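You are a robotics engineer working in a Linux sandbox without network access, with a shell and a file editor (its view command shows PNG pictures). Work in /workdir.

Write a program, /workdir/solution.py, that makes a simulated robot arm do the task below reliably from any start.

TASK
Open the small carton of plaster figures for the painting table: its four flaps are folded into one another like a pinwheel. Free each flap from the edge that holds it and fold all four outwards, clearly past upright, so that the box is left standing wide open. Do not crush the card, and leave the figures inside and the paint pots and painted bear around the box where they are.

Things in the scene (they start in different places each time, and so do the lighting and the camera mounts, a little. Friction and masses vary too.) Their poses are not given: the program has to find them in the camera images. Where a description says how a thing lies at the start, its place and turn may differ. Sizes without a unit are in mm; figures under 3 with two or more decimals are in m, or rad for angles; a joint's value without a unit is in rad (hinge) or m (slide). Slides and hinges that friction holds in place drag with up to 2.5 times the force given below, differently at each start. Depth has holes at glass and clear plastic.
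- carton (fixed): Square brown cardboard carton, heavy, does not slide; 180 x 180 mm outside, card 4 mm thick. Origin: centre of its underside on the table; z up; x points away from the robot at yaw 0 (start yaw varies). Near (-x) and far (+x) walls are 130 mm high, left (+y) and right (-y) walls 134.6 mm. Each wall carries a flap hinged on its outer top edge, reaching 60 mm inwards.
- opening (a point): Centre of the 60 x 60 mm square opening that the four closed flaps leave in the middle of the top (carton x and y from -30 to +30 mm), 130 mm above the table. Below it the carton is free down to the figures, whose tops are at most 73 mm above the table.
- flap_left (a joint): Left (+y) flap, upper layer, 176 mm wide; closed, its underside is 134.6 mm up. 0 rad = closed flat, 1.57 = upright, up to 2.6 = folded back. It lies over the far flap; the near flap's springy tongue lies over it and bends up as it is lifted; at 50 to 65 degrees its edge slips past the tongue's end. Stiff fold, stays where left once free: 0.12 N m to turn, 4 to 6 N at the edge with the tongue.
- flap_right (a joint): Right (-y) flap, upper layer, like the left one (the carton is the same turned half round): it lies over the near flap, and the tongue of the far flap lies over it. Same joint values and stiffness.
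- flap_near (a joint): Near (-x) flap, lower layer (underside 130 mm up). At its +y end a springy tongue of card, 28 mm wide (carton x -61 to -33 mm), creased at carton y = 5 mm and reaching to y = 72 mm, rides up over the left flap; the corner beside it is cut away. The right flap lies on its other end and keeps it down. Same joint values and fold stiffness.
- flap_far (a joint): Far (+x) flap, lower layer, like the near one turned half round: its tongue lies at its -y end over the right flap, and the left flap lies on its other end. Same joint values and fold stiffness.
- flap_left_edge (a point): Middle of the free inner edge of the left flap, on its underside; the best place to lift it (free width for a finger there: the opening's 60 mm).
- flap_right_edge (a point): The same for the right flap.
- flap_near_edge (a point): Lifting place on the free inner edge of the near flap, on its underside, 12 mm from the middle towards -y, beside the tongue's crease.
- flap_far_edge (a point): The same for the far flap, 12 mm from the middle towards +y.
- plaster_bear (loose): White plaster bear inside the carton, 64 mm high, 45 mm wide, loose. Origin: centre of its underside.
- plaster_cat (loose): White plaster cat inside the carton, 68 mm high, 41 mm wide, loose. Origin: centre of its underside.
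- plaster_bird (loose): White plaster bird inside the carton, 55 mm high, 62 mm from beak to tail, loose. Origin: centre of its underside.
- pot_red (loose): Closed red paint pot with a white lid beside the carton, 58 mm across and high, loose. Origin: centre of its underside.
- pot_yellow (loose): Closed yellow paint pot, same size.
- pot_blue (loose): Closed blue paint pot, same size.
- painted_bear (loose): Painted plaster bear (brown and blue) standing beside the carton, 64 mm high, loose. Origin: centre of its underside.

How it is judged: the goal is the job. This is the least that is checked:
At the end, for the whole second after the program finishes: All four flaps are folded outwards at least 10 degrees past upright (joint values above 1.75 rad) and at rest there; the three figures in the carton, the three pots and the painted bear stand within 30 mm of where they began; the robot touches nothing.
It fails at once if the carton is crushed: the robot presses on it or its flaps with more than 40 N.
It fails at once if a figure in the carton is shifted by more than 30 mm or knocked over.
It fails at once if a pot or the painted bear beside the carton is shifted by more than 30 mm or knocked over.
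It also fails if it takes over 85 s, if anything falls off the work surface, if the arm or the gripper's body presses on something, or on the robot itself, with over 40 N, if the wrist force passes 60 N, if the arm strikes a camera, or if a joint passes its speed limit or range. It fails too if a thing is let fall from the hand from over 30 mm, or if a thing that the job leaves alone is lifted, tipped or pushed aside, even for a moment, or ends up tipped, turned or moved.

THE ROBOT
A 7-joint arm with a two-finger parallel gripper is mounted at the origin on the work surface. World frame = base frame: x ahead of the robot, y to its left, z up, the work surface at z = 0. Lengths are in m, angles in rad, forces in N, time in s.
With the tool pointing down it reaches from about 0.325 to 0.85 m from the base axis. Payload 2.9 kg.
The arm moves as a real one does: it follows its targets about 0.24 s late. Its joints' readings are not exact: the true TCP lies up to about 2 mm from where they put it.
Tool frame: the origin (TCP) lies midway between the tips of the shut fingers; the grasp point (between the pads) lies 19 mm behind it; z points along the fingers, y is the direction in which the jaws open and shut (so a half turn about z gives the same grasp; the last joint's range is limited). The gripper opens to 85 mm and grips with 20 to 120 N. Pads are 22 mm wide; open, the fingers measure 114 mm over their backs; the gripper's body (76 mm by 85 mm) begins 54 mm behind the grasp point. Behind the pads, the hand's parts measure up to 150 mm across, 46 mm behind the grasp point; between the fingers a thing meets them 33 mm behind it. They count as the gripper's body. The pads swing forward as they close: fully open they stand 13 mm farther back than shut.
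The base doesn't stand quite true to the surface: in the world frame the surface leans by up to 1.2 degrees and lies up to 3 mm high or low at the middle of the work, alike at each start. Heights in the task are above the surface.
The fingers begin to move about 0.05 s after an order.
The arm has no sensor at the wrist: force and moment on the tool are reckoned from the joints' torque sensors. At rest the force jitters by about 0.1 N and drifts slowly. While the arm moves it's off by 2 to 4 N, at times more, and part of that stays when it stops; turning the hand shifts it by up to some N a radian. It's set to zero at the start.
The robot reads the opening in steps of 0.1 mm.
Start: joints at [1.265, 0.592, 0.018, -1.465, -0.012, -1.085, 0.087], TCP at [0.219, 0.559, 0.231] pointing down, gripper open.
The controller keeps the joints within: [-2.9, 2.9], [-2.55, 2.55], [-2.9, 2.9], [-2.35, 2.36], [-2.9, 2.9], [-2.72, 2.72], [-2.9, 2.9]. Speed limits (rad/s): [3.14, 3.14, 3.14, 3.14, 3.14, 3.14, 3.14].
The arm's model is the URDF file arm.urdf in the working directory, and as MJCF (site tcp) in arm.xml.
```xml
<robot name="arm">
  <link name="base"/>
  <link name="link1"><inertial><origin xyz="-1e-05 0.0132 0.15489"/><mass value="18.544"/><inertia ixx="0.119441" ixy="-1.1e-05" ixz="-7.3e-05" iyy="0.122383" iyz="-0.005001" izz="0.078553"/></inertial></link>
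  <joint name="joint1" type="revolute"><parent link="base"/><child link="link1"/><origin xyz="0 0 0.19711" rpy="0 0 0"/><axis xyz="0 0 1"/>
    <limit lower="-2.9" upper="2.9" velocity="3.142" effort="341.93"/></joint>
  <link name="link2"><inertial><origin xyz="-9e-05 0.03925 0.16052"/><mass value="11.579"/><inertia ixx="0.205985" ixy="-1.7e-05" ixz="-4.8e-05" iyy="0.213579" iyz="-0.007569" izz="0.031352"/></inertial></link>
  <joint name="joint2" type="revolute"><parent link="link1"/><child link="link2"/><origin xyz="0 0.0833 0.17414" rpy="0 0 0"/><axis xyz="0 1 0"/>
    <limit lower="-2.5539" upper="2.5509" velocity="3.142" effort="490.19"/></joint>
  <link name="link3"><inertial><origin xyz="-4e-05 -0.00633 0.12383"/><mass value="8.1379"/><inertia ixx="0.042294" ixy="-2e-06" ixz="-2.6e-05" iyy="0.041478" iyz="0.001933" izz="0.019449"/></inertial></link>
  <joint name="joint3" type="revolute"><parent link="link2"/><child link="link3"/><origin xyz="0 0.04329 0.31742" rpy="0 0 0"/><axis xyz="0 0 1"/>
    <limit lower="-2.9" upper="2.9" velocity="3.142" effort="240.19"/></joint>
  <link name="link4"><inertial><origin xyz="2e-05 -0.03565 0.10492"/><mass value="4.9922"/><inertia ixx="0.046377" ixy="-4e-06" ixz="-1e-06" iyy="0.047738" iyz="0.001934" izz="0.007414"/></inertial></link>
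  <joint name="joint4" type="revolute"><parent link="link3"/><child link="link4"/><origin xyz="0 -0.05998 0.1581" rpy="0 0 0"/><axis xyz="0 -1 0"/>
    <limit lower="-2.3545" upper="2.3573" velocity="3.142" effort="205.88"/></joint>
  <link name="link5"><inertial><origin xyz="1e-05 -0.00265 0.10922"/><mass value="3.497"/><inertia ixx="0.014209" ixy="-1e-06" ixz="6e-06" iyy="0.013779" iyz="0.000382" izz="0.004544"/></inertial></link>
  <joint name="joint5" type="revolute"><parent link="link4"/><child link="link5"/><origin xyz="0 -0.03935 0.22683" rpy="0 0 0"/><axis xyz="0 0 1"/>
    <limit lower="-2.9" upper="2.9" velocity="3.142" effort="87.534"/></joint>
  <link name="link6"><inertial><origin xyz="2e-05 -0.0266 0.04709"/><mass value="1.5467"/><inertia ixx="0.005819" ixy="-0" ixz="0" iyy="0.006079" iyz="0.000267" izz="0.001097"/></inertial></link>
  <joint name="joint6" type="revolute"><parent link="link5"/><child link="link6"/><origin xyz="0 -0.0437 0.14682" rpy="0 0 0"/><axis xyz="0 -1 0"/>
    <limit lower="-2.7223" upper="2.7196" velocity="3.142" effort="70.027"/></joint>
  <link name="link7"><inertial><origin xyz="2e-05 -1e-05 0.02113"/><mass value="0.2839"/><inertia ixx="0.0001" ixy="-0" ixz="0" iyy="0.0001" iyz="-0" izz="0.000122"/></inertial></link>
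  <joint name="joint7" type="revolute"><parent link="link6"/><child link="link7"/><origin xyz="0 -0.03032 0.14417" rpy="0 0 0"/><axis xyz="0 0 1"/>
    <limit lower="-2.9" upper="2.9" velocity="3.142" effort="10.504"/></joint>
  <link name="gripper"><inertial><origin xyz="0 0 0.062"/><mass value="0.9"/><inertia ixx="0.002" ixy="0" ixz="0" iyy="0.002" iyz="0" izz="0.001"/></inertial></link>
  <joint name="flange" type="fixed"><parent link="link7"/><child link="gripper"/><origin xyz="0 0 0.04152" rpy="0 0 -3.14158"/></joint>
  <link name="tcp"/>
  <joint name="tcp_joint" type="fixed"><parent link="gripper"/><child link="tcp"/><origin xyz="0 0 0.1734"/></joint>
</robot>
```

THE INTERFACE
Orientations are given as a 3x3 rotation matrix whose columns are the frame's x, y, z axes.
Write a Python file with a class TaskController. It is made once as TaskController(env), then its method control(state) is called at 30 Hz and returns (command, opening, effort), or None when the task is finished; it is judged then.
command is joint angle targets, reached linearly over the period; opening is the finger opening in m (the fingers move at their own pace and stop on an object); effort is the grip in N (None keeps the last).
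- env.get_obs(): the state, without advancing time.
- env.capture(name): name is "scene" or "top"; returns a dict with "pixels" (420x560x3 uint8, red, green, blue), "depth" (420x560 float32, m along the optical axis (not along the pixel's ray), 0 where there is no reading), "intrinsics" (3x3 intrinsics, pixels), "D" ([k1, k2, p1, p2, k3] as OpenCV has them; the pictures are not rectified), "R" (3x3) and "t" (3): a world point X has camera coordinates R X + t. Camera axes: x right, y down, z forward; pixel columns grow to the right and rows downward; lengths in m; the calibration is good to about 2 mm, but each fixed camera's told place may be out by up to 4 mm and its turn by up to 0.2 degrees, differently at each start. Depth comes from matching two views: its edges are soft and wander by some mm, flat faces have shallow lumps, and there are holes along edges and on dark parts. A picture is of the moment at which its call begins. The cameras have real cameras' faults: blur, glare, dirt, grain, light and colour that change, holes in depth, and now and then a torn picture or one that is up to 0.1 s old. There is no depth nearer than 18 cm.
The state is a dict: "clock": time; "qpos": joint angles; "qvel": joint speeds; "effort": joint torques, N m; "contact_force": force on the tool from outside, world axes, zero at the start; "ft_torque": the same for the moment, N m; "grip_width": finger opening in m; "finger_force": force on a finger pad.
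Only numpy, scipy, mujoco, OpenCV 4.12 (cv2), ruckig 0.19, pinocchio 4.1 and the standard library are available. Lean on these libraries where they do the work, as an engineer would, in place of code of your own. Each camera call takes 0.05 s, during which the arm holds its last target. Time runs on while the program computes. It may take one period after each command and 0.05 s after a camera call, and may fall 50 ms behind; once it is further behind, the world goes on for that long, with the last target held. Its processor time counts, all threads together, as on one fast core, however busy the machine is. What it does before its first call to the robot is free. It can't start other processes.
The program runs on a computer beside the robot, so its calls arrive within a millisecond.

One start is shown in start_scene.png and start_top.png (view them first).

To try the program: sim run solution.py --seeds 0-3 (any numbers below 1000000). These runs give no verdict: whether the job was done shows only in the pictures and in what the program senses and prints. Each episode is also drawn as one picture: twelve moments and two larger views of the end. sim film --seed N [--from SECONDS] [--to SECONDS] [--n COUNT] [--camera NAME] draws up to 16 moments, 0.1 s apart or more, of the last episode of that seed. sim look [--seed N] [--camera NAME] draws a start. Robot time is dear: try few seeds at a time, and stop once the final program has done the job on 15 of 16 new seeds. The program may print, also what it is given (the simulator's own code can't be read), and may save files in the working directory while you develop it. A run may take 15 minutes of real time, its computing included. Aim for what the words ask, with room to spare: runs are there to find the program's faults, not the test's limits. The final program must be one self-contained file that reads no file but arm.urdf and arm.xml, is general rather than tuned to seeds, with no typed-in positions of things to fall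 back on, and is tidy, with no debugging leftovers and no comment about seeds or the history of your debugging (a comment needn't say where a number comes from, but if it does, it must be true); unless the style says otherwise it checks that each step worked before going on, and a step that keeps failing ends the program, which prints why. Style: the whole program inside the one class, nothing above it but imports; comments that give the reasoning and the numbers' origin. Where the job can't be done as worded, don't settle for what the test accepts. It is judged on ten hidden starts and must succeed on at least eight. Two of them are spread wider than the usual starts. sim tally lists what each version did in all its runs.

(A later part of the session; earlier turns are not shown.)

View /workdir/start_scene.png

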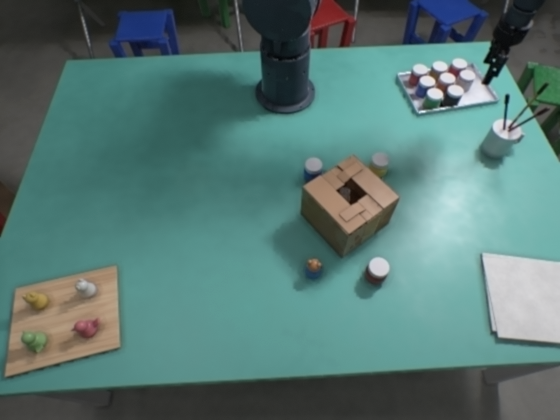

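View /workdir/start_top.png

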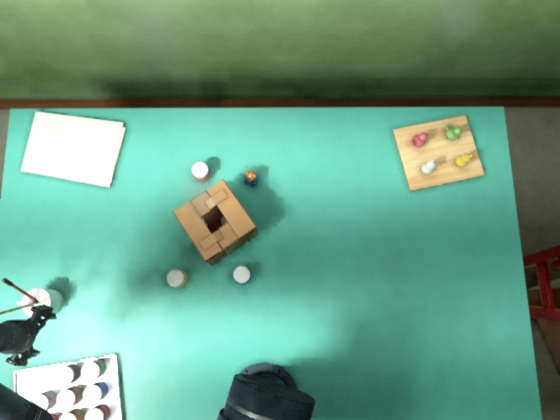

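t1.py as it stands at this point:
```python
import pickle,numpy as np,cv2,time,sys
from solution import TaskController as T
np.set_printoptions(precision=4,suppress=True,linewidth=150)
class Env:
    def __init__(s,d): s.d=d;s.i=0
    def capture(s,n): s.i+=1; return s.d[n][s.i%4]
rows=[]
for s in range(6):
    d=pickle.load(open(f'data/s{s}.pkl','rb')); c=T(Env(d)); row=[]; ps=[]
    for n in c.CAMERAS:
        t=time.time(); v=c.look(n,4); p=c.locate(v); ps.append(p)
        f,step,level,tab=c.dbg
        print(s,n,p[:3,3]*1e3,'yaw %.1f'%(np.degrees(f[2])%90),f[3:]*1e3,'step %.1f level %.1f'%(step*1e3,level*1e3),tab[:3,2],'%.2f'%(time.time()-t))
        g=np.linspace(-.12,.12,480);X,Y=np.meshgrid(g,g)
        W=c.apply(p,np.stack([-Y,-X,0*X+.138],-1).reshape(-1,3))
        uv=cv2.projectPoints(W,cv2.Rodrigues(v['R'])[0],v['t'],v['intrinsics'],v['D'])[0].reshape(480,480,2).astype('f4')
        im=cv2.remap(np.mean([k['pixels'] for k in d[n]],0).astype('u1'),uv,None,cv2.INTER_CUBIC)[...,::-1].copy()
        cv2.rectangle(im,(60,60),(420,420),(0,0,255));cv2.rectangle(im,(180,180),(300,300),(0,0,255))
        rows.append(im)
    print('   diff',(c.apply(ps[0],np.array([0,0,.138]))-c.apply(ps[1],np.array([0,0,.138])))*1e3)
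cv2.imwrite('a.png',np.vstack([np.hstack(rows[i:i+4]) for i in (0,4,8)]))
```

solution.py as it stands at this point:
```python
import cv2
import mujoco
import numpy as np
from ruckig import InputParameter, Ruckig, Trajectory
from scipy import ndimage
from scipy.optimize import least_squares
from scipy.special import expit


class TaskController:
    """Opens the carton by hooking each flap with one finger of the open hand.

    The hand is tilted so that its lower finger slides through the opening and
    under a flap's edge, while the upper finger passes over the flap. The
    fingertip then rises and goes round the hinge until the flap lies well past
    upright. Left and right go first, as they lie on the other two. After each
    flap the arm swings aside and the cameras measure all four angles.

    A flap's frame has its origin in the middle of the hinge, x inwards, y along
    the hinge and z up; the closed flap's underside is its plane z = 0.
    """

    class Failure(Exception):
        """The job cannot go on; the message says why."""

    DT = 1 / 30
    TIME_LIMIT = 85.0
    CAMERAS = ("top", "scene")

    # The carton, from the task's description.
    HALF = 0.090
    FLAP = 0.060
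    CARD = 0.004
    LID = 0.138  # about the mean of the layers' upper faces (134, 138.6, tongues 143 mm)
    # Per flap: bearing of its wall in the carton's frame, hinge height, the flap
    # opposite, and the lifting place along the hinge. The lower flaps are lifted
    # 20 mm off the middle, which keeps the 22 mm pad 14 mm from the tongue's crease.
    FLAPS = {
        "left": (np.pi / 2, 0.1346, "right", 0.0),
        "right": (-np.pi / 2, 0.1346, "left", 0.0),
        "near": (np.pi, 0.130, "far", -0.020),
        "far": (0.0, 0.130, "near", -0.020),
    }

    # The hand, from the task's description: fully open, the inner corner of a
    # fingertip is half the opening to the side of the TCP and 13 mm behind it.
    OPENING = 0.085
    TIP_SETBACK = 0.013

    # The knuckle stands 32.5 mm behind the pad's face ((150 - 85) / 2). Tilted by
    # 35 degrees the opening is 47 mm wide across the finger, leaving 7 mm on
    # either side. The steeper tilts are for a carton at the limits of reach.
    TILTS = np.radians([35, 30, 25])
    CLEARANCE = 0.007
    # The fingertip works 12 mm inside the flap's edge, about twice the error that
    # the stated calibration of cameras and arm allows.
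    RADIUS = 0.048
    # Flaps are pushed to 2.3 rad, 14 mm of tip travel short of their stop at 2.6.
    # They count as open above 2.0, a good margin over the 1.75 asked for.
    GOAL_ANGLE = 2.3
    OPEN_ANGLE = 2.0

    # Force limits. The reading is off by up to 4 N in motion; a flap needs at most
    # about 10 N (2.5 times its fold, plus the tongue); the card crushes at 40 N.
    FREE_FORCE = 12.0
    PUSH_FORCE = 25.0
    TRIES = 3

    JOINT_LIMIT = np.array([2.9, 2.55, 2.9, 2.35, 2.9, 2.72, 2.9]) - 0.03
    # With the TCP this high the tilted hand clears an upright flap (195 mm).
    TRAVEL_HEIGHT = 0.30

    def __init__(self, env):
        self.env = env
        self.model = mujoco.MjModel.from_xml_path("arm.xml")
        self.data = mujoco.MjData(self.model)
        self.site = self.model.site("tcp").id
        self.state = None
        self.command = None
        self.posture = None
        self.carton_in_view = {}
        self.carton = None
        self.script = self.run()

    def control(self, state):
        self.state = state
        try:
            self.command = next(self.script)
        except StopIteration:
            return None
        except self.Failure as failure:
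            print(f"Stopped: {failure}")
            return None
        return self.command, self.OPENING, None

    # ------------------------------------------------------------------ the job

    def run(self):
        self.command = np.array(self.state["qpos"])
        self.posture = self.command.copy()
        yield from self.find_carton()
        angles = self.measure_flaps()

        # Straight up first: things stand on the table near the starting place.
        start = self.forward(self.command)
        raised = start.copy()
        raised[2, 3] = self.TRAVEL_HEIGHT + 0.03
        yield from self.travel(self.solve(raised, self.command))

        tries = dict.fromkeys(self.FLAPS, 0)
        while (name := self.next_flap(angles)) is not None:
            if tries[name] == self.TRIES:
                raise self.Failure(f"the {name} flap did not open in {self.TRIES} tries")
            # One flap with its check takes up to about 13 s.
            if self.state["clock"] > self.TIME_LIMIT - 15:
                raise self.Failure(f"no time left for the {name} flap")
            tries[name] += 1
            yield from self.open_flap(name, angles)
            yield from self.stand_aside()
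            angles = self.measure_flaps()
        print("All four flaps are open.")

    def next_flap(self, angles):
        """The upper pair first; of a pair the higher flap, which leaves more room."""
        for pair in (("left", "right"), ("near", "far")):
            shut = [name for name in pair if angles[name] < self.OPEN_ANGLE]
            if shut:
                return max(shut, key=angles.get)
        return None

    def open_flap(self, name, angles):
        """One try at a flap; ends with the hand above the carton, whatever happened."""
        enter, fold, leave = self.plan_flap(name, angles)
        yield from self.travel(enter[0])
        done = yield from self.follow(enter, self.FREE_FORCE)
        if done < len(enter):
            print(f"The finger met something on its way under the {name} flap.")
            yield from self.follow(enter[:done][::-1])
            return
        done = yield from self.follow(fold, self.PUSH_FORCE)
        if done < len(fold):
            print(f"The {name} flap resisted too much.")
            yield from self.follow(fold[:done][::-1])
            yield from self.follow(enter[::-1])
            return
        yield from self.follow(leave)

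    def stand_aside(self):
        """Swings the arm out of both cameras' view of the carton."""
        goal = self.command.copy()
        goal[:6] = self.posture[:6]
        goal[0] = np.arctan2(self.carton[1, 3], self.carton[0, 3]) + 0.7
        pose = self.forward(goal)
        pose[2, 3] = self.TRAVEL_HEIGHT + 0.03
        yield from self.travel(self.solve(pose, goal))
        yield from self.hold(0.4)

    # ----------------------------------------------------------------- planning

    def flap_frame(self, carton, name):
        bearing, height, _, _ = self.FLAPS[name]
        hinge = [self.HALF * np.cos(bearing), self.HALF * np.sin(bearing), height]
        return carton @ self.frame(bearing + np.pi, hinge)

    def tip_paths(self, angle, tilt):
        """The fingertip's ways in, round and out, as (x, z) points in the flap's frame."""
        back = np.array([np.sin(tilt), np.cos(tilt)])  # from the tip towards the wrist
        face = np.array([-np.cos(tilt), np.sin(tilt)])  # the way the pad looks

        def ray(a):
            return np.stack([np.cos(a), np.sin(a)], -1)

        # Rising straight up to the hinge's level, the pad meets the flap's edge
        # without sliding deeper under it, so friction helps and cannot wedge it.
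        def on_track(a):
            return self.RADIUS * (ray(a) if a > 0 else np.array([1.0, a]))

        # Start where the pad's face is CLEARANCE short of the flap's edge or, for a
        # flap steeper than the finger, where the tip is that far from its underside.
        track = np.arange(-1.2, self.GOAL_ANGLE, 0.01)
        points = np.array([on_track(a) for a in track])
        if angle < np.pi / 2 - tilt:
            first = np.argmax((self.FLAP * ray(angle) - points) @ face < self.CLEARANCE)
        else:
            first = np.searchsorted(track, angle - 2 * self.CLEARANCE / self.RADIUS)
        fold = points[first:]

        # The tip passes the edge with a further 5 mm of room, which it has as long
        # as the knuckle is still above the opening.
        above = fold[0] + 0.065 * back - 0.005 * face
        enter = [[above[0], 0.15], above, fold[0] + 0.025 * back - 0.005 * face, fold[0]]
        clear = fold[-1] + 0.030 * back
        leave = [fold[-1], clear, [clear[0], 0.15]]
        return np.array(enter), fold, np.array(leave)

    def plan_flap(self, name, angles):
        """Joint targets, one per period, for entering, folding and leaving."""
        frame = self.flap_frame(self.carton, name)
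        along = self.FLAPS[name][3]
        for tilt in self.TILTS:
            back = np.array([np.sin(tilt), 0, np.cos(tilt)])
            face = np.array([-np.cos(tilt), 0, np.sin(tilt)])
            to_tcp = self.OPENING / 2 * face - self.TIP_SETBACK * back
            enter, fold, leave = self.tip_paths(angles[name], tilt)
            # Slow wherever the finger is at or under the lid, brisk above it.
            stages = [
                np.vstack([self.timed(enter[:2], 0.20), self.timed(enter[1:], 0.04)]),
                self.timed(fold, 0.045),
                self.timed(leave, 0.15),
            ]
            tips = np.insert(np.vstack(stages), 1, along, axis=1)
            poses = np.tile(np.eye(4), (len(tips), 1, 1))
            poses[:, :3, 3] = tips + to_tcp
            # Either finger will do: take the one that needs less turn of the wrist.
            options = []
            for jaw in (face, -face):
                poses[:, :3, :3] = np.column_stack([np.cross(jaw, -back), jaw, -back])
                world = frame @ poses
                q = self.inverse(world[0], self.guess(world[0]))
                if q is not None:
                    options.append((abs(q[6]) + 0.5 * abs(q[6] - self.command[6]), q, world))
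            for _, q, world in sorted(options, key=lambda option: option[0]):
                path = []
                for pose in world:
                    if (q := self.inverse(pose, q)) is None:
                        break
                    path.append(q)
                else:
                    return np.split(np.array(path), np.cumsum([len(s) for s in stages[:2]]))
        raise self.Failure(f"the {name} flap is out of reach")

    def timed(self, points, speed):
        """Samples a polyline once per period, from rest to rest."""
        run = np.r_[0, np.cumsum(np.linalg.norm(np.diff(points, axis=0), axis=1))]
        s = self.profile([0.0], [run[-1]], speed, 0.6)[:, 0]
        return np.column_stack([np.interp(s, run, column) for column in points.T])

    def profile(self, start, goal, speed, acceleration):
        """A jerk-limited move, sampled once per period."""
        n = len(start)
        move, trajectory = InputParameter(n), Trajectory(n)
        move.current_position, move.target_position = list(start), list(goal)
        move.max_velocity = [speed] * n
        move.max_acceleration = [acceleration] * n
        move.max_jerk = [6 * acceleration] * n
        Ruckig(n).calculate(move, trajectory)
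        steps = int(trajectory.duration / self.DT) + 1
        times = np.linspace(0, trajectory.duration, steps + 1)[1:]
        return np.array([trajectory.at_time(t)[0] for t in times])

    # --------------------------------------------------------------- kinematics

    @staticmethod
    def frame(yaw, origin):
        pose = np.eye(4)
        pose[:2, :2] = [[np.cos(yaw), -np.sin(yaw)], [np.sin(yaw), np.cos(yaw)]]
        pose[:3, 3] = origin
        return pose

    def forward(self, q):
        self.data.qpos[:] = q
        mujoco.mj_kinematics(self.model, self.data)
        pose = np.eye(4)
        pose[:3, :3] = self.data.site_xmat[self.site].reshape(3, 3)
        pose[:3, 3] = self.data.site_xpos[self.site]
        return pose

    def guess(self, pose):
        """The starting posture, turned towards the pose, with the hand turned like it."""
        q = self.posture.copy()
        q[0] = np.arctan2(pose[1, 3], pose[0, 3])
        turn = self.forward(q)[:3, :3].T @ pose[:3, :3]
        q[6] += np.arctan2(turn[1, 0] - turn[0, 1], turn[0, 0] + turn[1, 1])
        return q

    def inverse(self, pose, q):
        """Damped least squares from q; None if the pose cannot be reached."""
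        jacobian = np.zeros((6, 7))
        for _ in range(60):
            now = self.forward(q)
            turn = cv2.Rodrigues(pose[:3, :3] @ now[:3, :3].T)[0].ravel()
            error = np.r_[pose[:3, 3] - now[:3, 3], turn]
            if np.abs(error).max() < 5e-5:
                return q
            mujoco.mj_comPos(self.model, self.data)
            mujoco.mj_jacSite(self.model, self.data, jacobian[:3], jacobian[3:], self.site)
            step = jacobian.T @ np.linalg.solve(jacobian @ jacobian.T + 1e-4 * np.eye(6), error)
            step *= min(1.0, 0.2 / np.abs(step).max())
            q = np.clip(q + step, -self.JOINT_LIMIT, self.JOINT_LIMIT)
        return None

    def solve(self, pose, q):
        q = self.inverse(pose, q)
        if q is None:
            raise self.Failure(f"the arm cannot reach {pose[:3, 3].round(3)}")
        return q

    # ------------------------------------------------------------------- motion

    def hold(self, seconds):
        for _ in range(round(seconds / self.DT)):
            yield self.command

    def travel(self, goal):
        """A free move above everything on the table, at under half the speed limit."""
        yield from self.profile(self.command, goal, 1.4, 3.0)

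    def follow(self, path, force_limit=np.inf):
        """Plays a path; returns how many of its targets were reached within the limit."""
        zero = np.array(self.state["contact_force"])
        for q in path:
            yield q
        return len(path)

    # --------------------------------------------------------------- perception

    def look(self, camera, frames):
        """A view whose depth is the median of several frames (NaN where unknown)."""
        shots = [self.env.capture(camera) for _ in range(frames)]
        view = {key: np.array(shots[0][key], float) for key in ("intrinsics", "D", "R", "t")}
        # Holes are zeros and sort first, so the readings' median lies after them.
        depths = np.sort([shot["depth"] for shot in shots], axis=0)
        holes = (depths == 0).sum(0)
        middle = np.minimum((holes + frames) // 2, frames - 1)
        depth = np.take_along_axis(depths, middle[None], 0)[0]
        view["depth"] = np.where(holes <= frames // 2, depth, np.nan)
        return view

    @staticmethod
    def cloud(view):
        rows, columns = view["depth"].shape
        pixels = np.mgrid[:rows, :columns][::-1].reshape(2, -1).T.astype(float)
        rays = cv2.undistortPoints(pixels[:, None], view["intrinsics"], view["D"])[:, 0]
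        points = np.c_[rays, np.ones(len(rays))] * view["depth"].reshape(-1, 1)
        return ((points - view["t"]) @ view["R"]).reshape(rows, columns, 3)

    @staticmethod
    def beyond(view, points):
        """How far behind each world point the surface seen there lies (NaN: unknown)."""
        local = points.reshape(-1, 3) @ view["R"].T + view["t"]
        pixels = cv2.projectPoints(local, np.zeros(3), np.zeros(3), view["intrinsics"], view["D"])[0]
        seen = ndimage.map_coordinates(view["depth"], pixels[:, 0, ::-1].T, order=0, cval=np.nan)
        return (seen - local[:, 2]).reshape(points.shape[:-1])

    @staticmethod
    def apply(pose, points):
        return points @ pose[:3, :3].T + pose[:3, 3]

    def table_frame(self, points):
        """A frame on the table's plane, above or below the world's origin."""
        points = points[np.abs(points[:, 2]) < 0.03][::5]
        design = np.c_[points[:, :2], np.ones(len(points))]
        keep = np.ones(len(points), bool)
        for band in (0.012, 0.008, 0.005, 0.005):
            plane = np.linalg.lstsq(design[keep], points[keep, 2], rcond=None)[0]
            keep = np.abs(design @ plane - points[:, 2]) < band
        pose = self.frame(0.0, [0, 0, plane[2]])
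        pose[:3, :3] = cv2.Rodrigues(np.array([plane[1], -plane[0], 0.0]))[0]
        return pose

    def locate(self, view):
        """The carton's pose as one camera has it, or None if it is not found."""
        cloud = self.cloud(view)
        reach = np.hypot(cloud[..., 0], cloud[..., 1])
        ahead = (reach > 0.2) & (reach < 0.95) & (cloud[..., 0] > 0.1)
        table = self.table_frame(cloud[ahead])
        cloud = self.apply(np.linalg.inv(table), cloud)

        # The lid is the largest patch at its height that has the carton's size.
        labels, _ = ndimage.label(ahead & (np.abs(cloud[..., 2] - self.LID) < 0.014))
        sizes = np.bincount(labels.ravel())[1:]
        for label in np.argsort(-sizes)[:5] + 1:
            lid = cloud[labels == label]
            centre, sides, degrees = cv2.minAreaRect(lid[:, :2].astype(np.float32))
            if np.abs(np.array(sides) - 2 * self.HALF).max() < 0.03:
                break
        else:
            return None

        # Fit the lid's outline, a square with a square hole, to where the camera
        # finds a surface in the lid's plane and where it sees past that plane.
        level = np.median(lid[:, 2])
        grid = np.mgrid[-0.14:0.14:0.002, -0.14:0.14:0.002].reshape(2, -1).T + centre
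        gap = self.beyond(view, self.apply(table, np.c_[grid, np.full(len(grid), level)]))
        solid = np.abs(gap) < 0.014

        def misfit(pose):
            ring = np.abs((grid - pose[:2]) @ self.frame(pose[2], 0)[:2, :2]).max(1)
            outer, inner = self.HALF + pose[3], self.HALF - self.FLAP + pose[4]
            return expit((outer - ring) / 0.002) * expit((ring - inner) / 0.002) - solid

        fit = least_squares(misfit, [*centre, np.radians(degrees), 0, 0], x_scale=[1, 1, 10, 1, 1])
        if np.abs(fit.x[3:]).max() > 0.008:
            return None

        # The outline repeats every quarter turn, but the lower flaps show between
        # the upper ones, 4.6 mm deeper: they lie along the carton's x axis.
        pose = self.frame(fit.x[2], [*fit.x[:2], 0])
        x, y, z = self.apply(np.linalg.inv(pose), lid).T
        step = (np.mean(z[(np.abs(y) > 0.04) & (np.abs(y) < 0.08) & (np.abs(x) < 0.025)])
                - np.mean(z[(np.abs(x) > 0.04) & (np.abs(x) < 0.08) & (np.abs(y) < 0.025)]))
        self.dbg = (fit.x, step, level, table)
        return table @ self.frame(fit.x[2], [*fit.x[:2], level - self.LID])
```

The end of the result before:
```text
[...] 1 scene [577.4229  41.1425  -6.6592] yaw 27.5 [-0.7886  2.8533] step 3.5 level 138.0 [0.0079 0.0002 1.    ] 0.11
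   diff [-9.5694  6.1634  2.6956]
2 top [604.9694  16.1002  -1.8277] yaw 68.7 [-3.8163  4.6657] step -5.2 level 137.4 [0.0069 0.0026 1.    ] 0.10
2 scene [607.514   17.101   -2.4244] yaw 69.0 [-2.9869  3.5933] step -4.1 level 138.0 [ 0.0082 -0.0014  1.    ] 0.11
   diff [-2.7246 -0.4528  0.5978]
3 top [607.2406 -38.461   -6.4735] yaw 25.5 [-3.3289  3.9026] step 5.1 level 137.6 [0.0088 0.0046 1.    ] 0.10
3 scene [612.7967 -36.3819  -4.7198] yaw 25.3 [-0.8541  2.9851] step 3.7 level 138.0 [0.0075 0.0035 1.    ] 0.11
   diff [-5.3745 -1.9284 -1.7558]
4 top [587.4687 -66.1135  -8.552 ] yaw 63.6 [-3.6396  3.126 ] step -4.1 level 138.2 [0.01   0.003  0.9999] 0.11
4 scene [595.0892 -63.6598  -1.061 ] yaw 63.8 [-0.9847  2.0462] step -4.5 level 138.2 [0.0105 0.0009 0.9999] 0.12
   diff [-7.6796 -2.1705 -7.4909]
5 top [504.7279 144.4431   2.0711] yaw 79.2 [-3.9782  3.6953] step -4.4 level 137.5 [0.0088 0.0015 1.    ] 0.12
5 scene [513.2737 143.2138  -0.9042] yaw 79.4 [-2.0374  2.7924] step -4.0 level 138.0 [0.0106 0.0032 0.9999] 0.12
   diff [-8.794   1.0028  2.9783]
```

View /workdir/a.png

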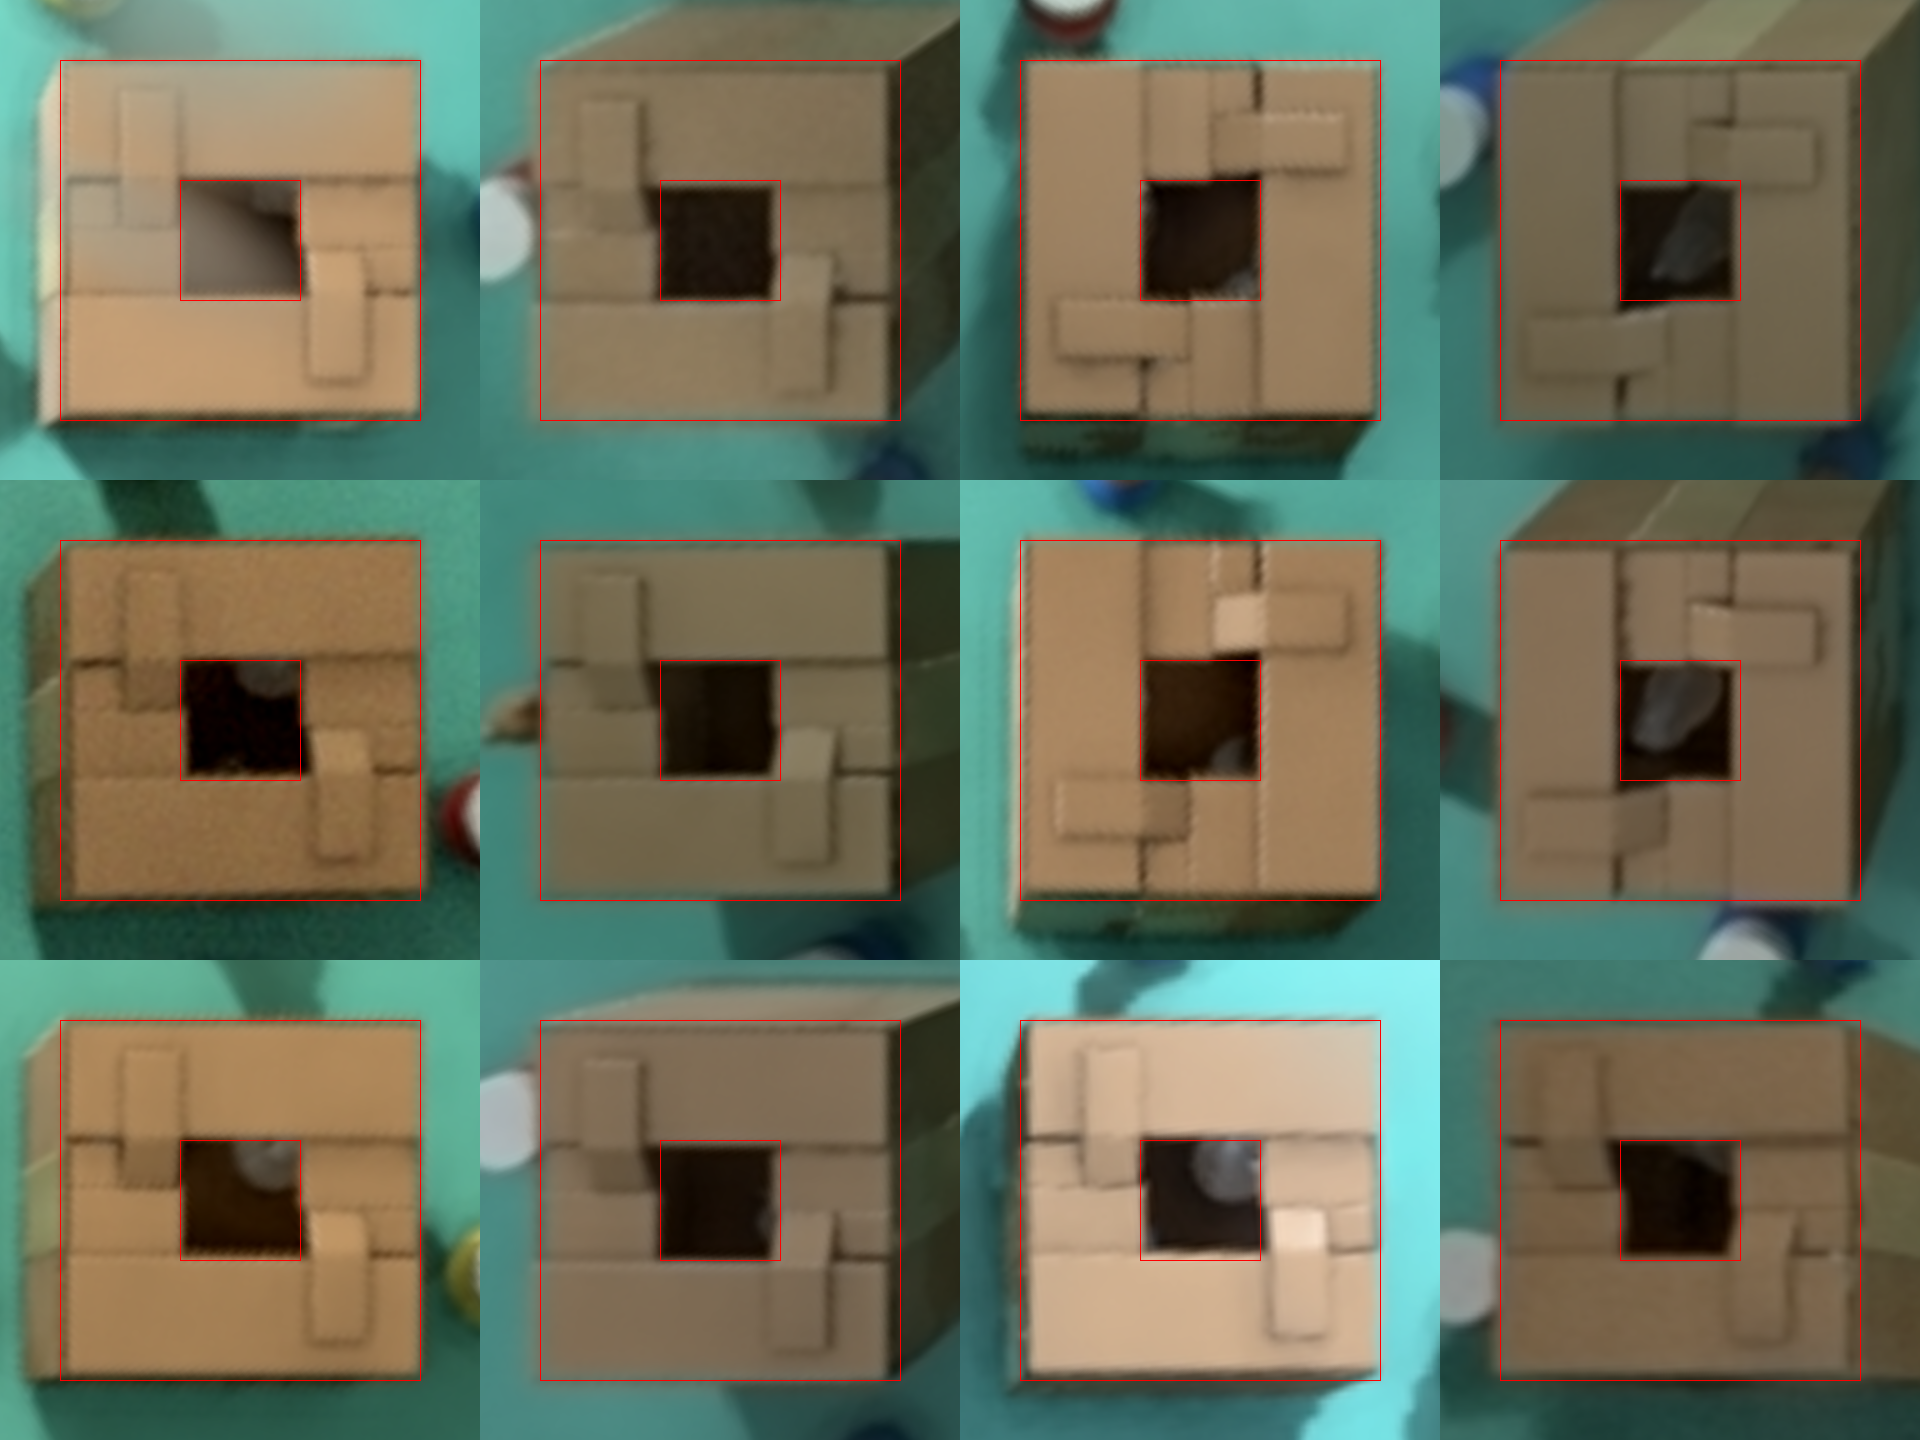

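```bash
cd /workdir; python - <<'E'
s=open('solution.py').read()
a=s.index("    def follow(self")
b=s.index("    # --------------------------------------------------------------- perception")
s=s[:a]+'''    def follow(self, path, force_limit=np.inf):
        """Plays a path. Returns None, or the force that stopped it after backing out."""
        zero = self.force.copy()
        for index, q in enumerate(path):
            yield q
            force = self.force - zero
            if np.linalg.norm(force) > force_limit:
                # The arm trails its targets: turn back from where it really is.
                done = path[:index + 1]
                here = np.argmin(np.linalg.norm(done - self.state["qpos"], axis=1))
                yield from done[here::-1]
                return force
        return None

'''+s[b:]
a=s.index("    def open_flap(self")
b=s.index("    def stand_aside")
s=s[:a]+'''    def open_flap(self, name, angles):
        """One try at a flap; ends with the hand above the carton, whatever happened."""
        enter, fold, leave = self.plan_flap(name, angles[name])
        yield from self.travel(enter[0])
        yield from self.hold(self.LAG)
        force = yield from self.follow(enter, self.FREE_FORCE)
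        if force is not None:
            # An edge of the opening pushed on the finger, so the carton lies that way
            # less far than the cameras say: give way across the finger by 4 mm.
            print(f"The finger met something on its way under the {name} flap.")
            across = self.forward(enter[0])[:3, 1]
            self.carton[:3, 3] += 0.004 * np.sign(force @ across) * across
        elif (yield from self.follow(fold, self.PUSH_FORCE)) is not None:
            print(f"The {name} flap resisted too much.")
            yield from enter[::-1]
        else:
            yield from leave

'''+s[b:]
s=s.replace("def plan_flap(self, name, angles):","def plan_flap(self, name, angle):").replace("self.tip_paths(angles[name], tilt)","self.tip_paths(angle, tilt)")
s=s.replace('''            tips = np.insert(''','''            # The arm is given time to catch up at the end of each stage under load.
            for i in (0, 1):
                stages[i] = np.pad(stages[i], ((0, round(self.LAG / self.DT)), (0, 0)), "edge")
            tips = np.insert(''')
s=s.replace("    TIME_LIMIT = 85.0\n","    LAG = 0.24\n    TIME_LIMIT = 85.0\n")
s=s.replace("        self.command = None\n","        self.force = np.zeros(3)\n        self.command = None\n")
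s=s.replace("        self.state = state\n","        self.state = state\n        self.force += 0.5 * (state[\"contact_force\"] - self.force)\n")
s=s.replace('''        # Holes are zeros''','''        view["colour"] = np.mean([shot["pixels"] for shot in shots], axis=0)
        # Holes are zeros''')
a=s.index("    @staticmethod\n    def beyond")
b=s.index("    @staticmethod\n    def apply")
s=s[:a]+'''    @staticmethod
    def project(view, points):
        """Rows and columns of world points in a view, and their depths."""
        local = points.reshape(-1, 3) @ view["R"].T + view["t"]
        pixels = cv2.projectPoints(local, np.zeros(3), np.zeros(3), view["intrinsics"], view["D"])[0]
        return pixels[:, 0, ::-1].T, local[:, 2]

    def beyond(self, view, points):
        """How far behind each world point the surface seen there lies (NaN: unknown)."""
        pixels, depths = self.project(view, points)
        seen = ndimage.map_coordinates(view["depth"], pixels, order=0, cval=np.nan)
        return (seen - depths).reshape(points.shape[:-1])

'''+s[b:]
a=s.index("        # The outline repeats")
s=s[:a]+'''        x, y, yaw = fit.x[:3]

        # The outline repeats every quarter turn, but the lower flaps show between
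        # the upper ones, 4.6 mm deeper: they lie along the carton's x axis.
        local = np.abs(self.apply(np.linalg.inv(self.frame(yaw, [x, y, 0])), lid))
        heights = [np.mean(local[(np.abs(local[:, i] - 0.06) < 0.02) & (local[:, 1 - i] < 0.025), 2])
                   for i in (0, 1)]
        if heights[0] > heights[1]:
            yaw += np.pi / 2
        return self.centre_on_opening(view, table @ self.frame(yaw, [x, y, level - self.LID]))

    def centre_on_opening(self, view, carton):
        """Depth draws the outline some mm towards the camera; colour edges do not."""
        grid = np.mgrid[-0.045:0.045:0.001, -0.045:0.045:0.001].reshape(2, -1).T
        pixels, _ = self.project(view, self.apply(carton, np.c_[grid, np.full(len(grid), 0.135)]))
        # Red less blue is high on the lit card, low in the shade and on white plaster.
        brown = ndimage.map_coordinates(view["colour"] @ [1, 0, -1], pixels, order=1)
        brown = (brown - brown.min()) / np.ptp(brown)

        def misfit(p):
            card = expit((np.abs(grid - p[:2]).max(1) - p[2]) / 0.0015)
            return p[3] + p[4] * card + grid @ p[5:] - brown

        fit = least_squares(misfit, [0, 0, self.HALF - self.FLAP, 0, 1, 0, 0], x_scale="jac")
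        self.dbg = fit.x
        # Glare or dirt can spoil the picture; then the depth's answer stands.
        if np.hypot(*fit.x[:2]) > 0.006 or abs(fit.x[2] - (self.HALF - self.FLAP)) > 0.004:
            return carton
        return carton @ self.frame(0.0, [*fit.x[:2], 0])

    def find_carton(self):
        """Locates the carton in both cameras and takes the mean, as their errors differ."""
        for _ in range(self.TRIES):
            poses = [self.locate(self.look(camera, 5)) for camera in self.CAMERAS]
            if any(pose is None for pose in poses):
                continue
            # The carton is the same turned half round: name its flaps alike in both.
            if poses[0][:3, 0] @ poses[1][:3, 0] < 0:
                poses[1] = poses[1] @ self.frame(np.pi, 0)
            between = np.linalg.inv(poses[0]) @ poses[1]
            turn = cv2.Rodrigues(between[:3, :3])[0]
            # The stated calibration errors of the two cameras add up to about 20 mm.
            if np.linalg.norm(turn) < 0.1 and np.linalg.norm(between[:3, 3]) < 0.02:
                if poses[0][0, 0] < 0:
                    poses = [pose @ self.frame(np.pi, 0) for pose in poses]
                    between = np.linalg.inv(poses[0]) @ poses[1]
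                    turn = cv2.Rodrigues(between[:3, :3])[0]
                half = self.frame(0.0, between[:3, 3] / 2)
                half[:3, :3] = cv2.Rodrigues(turn / 2)[0]
                self.carton = poses[0] @ half
                self.carton_in_view = dict(zip(self.CAMERAS, poses))
                return
        raise self.Failure("the two cameras do not agree on a closed carton")

    def measure_flaps(self):
        """Each flap's angle: where the cameras find card and do not see through it."""
        views = {camera: self.look(camera, 3) for camera in self.CAMERAS}
        # A patch in the middle of the flap, which its neighbours do not cover.
        trial = np.arange(-0.1, 2.75, 0.04)
        turn, out, along = np.meshgrid(trial, np.linspace(0.025, 0.053, 7),
                                       np.linspace(-0.024, 0.024, 9), indexing="ij")
        mid = self.CARD / 2
        patch = np.stack([out * np.cos(turn) - mid * np.sin(turn), along,
                          out * np.sin(turn) + mid * np.cos(turn)], -1)
        angles = {}
        for name in self.FLAPS:
            score = np.zeros(len(trial))
            for camera, view in views.items():
                frame = self.flap_frame(self.carton_in_view[camera], name)
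                gap = self.beyond(view, self.apply(frame, patch))
                found = np.nan_to_num(np.exp(-0.5 * ((gap + mid) / 0.005) ** 2))
                score += (found - 0.5 * (gap > 0.015)).mean((1, 2))
            angles[name] = max(trial[score.argmax()], 0.0)
            self.scores[name] = score.max()
        print("Flaps:", ", ".join(f"{name} {angle:.2f} ({self.scores[name]:.2f})" for name, angle in angles.items()))
        return angles
'''
s=s.replace("        yield from self.find_carton()","        self.find_carton()")
s=s.replace("        self.carton = None\n","        self.carton = None\n        self.scores = {}\n")
open('solution.py','w').write(s)
t=open('t1.py').read()
t=t.replace("f,step,level,tab=c.dbg","").replace("""print(s,n,p[:3,3]*1e3,'yaw %.1f'%(np.degrees(f[2])%90),f[3:]*1e3,'step %.1f level %.1f'%(step*1e3,level*1e3),tab[:3,2],'%.2f'%(time.time()-t))""","print(s,n,p[:3,3]*1e3,c.dbg[:3]*1e3,time.time()-t)")
t=t.replace("    print('   diff'","    c.find_carton();t=time.time();c.measure_flaps();print(time.time()-t)\n    print('   diff'")
open('t1.py','w').write(t)
E
python t1.py
cat > t2.py <<'E'
import numpy as np,time
from solution import TaskController as T
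np.set_printoptions(precision=2,suppress=True,linewidth=150)
c=T(None); c.posture=np.array([1.265,0.592,0.018,-1.465,-0.012,-1.085,0.087])
for x,y in((.42,0),(.46,0),(.5,.15),(.58,-.1),(.68,.15),(.74,0)):
  for yaw in (-.8,0,.4,1.2):
    c.carton=c.frame(yaw,[x,y,0]); c.command=c.posture.copy(); out=[]
    for n in c.FLAPS:
        t=time.time()
        try:
            e,f,l=c.plan_flap(n,0.); P=np.vstack([e,f,l]); c.command=l[-1]
            out.append('%s tilt %.0f T%.1f v%.2f q4 %.2f/%.2f q7 %.1f cpu%.2f'%(n[0],np.degrees(np.arccos(-c.forward(e[0])[2,2])),len(P)/30,abs(np.diff(P,axis=0)).max()*30,P[:,3].min(),P[:,3].max(),P[0,6],time.time()-t))
        except c.Failure as ex: out.append(str(ex))
    print(x,y,yaw,' | '.join(out))
E
python t2.py
```

```text
0 top [547.4219 -48.2402  -1.9676] [-0.5268 -1.775  30.3368] 0.1556553840637207
0 scene [539.0438 -50.9562  -0.3697] [ 4.3005  3.576  29.0129] 0.14122796058654785
Flaps: left 0.02 (1.84), right 0.02 (1.85), near 0.02 (1.53), far 0.02 (1.62)
0.03647327423095703
   diff [ 7.891   2.8807 -1.5928]
1 top [568.9546  47.6473  -3.9756] [ 1.3713 -0.6032 30.303 ] 0.15657615661621094
1 scene [573.0488  42.1339  -6.6247] [-3.4223  2.8992 27.8489] 0.14165306091308594
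Flaps: left 0.00 (1.81), right 0.02 (1.82), near 0.02 (1.62), far 0.06 (1.57)
0.0353846549987793
   diff [-3.7014  5.2831  2.6452]
2 top [608.8262  17.0575  -1.8569] [-3.2453 -2.2935 28.7893] 0.14386320114135742
2 scene [604.8931  18.6658  -2.4006] [ 3.0075 -0.5226 29.2375] 0.15267682075500488
Flaps: left 0.02 (1.85), right 0.00 (1.77), near 0.06 (1.36), far 0.02 (1.51)
0.035558462142944336
   diff [ 3.7531 -1.0603  0.5447]
3 top [609.738  -38.3436  -6.4961] [ 2.3043 -0.9701 30.7207] 0.1328105926513672
3 scene [610.0383 -34.3565  -4.7062] [-1.6272  3.0105 27.3318] 0.1425180435180664
Flaps: left 0.00 (1.84), right 0.02 (1.80), near 0.06 (1.46), far 0.02 (1.58)
0.03577232360839844
   diff [-0.1188 -3.8363 -1.792 ]
4 top [590.0622 -64.7294  -8.5822] [-1.7092 -2.392  30.0182] 0.15084624290466309
4 scene [591.375  -65.1912  -1.0207] [ 2.6557  3.015  29.3217] 0.1595468521118164
Flaps: left 0.00 (1.84), right 0.02 (1.80), near 0.02 (1.57), far 0.06 (1.57)
0.03539156913757324
   diff [-1.3719  0.7451 -7.5614]
5 top [507.4033 147.2841   2.0431] [-2.0954 -3.2922 29.5116] 0.15799713134765625
5 scene [509.8227 147.0942  -0.8798] [ 4.1058 -3.1797 28.2466] 0.1577465534210205
Flaps: left 0.02 (1.84), right 0.02 (1.54), near 0.02 (1.53), far 0.02 (1.53)
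0.03727841377258301
   diff [-2.6677 -0.0367  2.9258]
0.42 0 -0.8 l tilt 35 T8.1 v0.86 q4 -2.20/-1.95 q7 0.0 cpu0.02 | r tilt 35 T8.1 v0.43 q4 -2.02/-1.64 q7 1.1 cpu0.01 | n tilt 35 T8.1 v0.43 q4 -1.99/-1.63 q7 -1.0 cpu0.01 | f tilt 35 T8.1 v0.92 q4 -2.27/-2.07 q7 0.2 cpu0.02
0.42 0 0 l tilt 35 T8.1 v0.42 q4 -2.00/-1.81 q7 -0.5 cpu0.02 | r tilt 35 T8.1 v0.50 q4 -2.11/-1.91 q7 0.7 cpu0.02 | n tilt 35 T8.1 v0.43 q4 -1.96/-1.52 q7 1.6 cpu0.01 | f tilt 25 T8.4 v0.68 q4 -2.32/-1.95 q7 1.9 cpu0.03
0.42 0 0.4 l tilt 35 T8.1 v0.42 q4 -1.97/-1.69 q7 -0.7 cpu0.02 | r tilt 35 T8.1 v0.63 q4 -2.21/-2.04 q7 0.5 cpu0.02 | n tilt 35 T8.1 v0.42 q4 -1.97/-1.55 q7 1.4 cpu0.01 | f tilt 30 T8.2 v1.45 q4 -2.31/-1.89 q7 0.9 cpu0.03
0.42 0 1.2 l tilt 35 T8.1 v0.43 q4 -1.95/-1.53 q7 -1.2 cpu0.02 | r tilt 25 T8.4 v0.77 q4 -2.29/-2.00 q7 -0.7 cpu0.04 | n tilt 35 T8.1 v0.44 q4 -2.02/-1.74 q7 0.8 cpu0.01 | f tilt 35 T8.1 v0.52 q4 -2.13/-1.97 q7 -0.3 cpu0.02
0.46 0 -0.8 l tilt 35 T8.1 v0.74 q4 -2.13/-1.86 q7 0.1 cpu0.02 | r tilt 35 T8.1 v0.41 q4 -1.91/-1.53 q7 1.1 cpu0.01 | n tilt 35 T8.1 v0.41 q4 -1.89/-1.52 q7 -1.0 cpu0.01 | f tilt 35 T8.1 v0.75 q4 -2.17/-1.97 q7 0.1 cpu0.02
0.46 0 0 l tilt 35 T8.1 v0.40 q4 -1.90/-1.72 q7 -0.5 cpu0.02 | r tilt 35 T8.1 v0.46 q4 -2.00/-1.81 q7 0.6 cpu0.02 | n tilt 35 T8.1 v0.41 q4 -1.86/-1.40 q7 1.6 cpu0.01 | f tilt 30 T8.2 v0.67 q4 -2.30/-1.95 q7 1.9 cpu0.02
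0.46 0 0.4 l tilt 35 T8.1 v0.40 q4 -1.87/-1.59 q7 -0.7 cpu0.01 | r tilt 35 T8.1 v0.56 q4 -2.11/-1.94 q7 0.4 cpu0.02 | n tilt 35 T8.1 v0.40 q4 -1.86/-1.42 q7 1.4 cpu0.01 | f tilt 35 T8.1 v1.81 q4 -2.27/-1.88 q7 0.6 cpu0.02
0.46 0 1.2 l tilt 35 T8.1 v0.41 q4 -1.84/-1.41 q7 -1.2 cpu0.01 | r tilt 35 T8.1 v0.83 q4 -2.31/-2.05 q7 -0.4 cpu0.02 | n tilt 35 T8.1 v0.41 q4 -1.91/-1.63 q7 0.8 cpu0.02 | f tilt 35 T8.1 v0.45 q4 -2.04/-1.88 q7 -0.3 cpu0.02
0.5 0.15 -0.8 l tilt 35 T8.1 v0.88 q4 -2.11/-1.72 q7 0.5 cpu0.02 | r tilt 35 T8.1 v0.39 q4 -1.71/-1.25 q7 1.3 cpu0.02 | n tilt 35 T8.1 v0.38 q4 -1.75/-1.44 q7 -0.7 cpu0.01 | f tilt 35 T8.1 v0.48 q4 -1.92/-1.75 q7 0.2 cpu0.02
0.5 0.15 0 l tilt 35 T8.1 v0.37 q4 -1.83/-1.68 q7 -0.2 cpu0.02 | r tilt 35 T8.1 v0.39 q4 -1.79/-1.53 q7 0.7 cpu0.01 | n tilt 35 T8.1 v0.39 q4 -1.69/-1.21 q7 -1.2 cpu0.01 | f tilt 35 T8.1 v0.64 q4 -2.14/-1.86 q7 -0.7 cpu0.02
0.5 0.15 0.4 l tilt 35 T8.1 v0.37 q4 -1.73/-1.53 q7 -0.5 cpu0.01 | r tilt 35 T8.1 v0.42 q4 -1.86/-1.70 q7 0.5 cpu0.02 | n tilt 35 T8.1 v0.39 q4 -1.68/-1.18 q7 1.6 cpu0.01 | f tilt 35 T8.1 v0.61 q4 -2.26/-1.83 q7 1.5 cpu0.02
0.5 0.15 1.2 l tilt 35 T8.1 v0.38 q4 -1.68/-1.25 q7 -0.9 cpu0.01 | r tilt 35 T8.1 v0.67 q4 -2.09/-1.85 q7 -0.2 cpu0.02 | n tilt 35 T8.1 v0.38 q4 -1.71/-1.34 q7 1.0 cpu0.01 | f tilt 35 T8.1 v0.53 q4 -2.00/-1.76 q7 0.0 cpu0.02
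0.58 -0.1 -0.8 l tilt 35 T8.1 v0.36 q4 -1.79/-1.55 q7 0.1 cpu0.02 | r tilt 35 T8.1 v0.36 q4 -1.55/-1.16 q7 0.9 cpu0.01 | n tilt 35 T8.1 v0.37 q4 -1.51/-1.04 q7 -0.9 cpu0.01 | f tilt 35 T8.1 v0.54 q4 -1.89/-1.63 q7 -0.3 cpu0.01
0.58 -0.1 0 l tilt 35 T8.1 v0.35 q4 -1.54/-1.31 q7 -0.4 cpu0.01 | r tilt 35 T8.1 v0.39 q4 -1.68/-1.54 q7 0.4 cpu0.02 | n tilt 35 T8.1 v0.39 q4 -1.47/-0.90 q7 1.6 cpu0.01 | f tilt 35 T8.1 v0.52 q4 -2.08/-1.64 q7 1.3 cpu0.01
0.58 -0.1 0.4 l tilt 35 T8.1 v0.35 q4 -1.50/-1.13 q7 -0.6 cpu0.01 | r tilt 35 T8.1 v0.46 q4 -1.82/-1.62 q7 0.1 cpu0.02 | n tilt 35 T8.1 v0.38 q4 -1.48/-0.97 q7 1.2 cpu0.01 | f tilt 35 T8.1 v0.56 q4 -1.98/-1.60 q7 0.5 cpu0.02
0.58 -0.1 1.2 l tilt 35 T8.1 v0.39 q4 -1.47/-0.90 q7 -1.2 cpu0.01 | r tilt 35 T8.1 v0.55 q4 -2.01/-1.68 q7 -1.0 cpu0.02 | n tilt 35 T8.1 v0.35 q4 -1.55/-1.30 q7 0.6 cpu0.01 | f tilt 35 T8.1 v0.35 q4 -1.68/-1.55 q7 -0.2 cpu0.02
0.68 0.15 -0.8 l tilt 35 T8.1 v0.38 q4 -1.67/-1.27 q7 0.7 cpu0.02 | r tilt 35 T8.1 v1.71 q4 -1.13/-0.30 q7 1.2 cpu0.02 | n tilt 35 T8.1 v0.36 q4 -1.20/-0.73 q7 -0.5 cpu0.01 | f tilt 35 T8.1 v0.37 q4 -1.44/-1.20 q7 -0.0 cpu0.02
0.68 0.15 0 l tilt 35 T8.1 v0.32 q4 -1.30/-1.15 q7 -0.0 cpu0.02 | r tilt 35 T8.1 v0.34 q4 -1.23/-0.93 q7 0.5 cpu0.01 | n tilt 35 T8.1 v1.40 q4 -1.27/-0.41 q7 -1.0 cpu0.02 | f tilt 35 T8.1 v0.45 q4 -1.71/-1.33 q7 -1.0 cpu0.01
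0.68 0.15 0.4 l tilt 35 T8.1 v0.33 q4 -1.18/-0.91 q7 -0.2 cpu0.02 | r tilt 35 T8.1 v0.35 q4 -1.34/-1.19 q7 0.3 cpu0.02 | n tilt 25 T8.4 v0.44 q4 -1.27/-0.59 q7 1.5 cpu0.05 | f tilt 35 T8.1 v0.43 q4 -1.77/-1.33 q7 1.3 cpu0.01
0.68 0.15 1.2 l tilt 35 T8.1 v1.24 q4 -1.09/-0.26 q7 -0.7 cpu0.02 | r tilt 35 T8.1 v0.45 q4 -1.65/-1.33 q7 -0.5 cpu0.01 | n tilt 35 T8.1 v0.41 q4 -1.11/-0.50 q7 0.7 cpu0.02 | f tilt 35 T8.1 v0.34 q4 -1.54/-1.28 q7 0.2 cpu0.02
0.74 0 -0.8 l tilt 35 T8.1 v0.34 q4 -1.45/-1.09 q7 0.5 cpu0.01 | r tilt 30 T8.2 v1.27 q4 -1.20/-0.42 q7 1.0 cpu0.02 | n tilt 35 T8.1 v1.11 q4 -1.13/-0.36 q7 -0.5 cpu0.02 | f tilt 35 T8.1 v0.38 q4 -1.40/-1.07 q7 -0.2 cpu0.02
0.74 0 0 l tilt 35 T8.1 v0.33 q4 -1.04/-0.84 q7 -0.1 cpu0.02 | r tilt 35 T8.1 v0.34 q4 -1.08/-0.88 q7 0.4 cpu0.02 | n tilt 25 T8.4 v1.42 q4 -1.20/-0.36 q7 -1.4 cpu0.03 | f tilt 35 T8.1 v0.42 q4 -1.62/-1.18 q7 -1.4 cpu0.01
0.74 0 0.4 l tilt 35 T8.1 v0.42 q4 -0.97/-0.43 q7 -0.3 cpu0.02 | r tilt 35 T8.1 v0.35 q4 -1.28/-1.06 q7 0.1 cpu0.02 | n tilt 25 T8.4 v1.25 q4 -1.23/-0.41 q7 1.4 cpu0.03 | f tilt 35 T8.1 v0.39 q4 -1.62/-1.17 q7 1.0 cpu0.01
0.74 0 1.2 l tilt 25 T8.4 v1.97 q4 -1.05/-0.21 q7 -1.0 cpu0.03 | r tilt 35 T8.1 v0.43 q4 -1.57/-1.18 q7 -0.8 cpu0.01 | n tilt 35 T8.1 v1.51 q4 -0.92/-0.24 q7 0.5 cpu0.02 | f tilt 35 T8.1 v0.32 q4 -1.29/-1.09 q7 0.1 cpu0.02
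```

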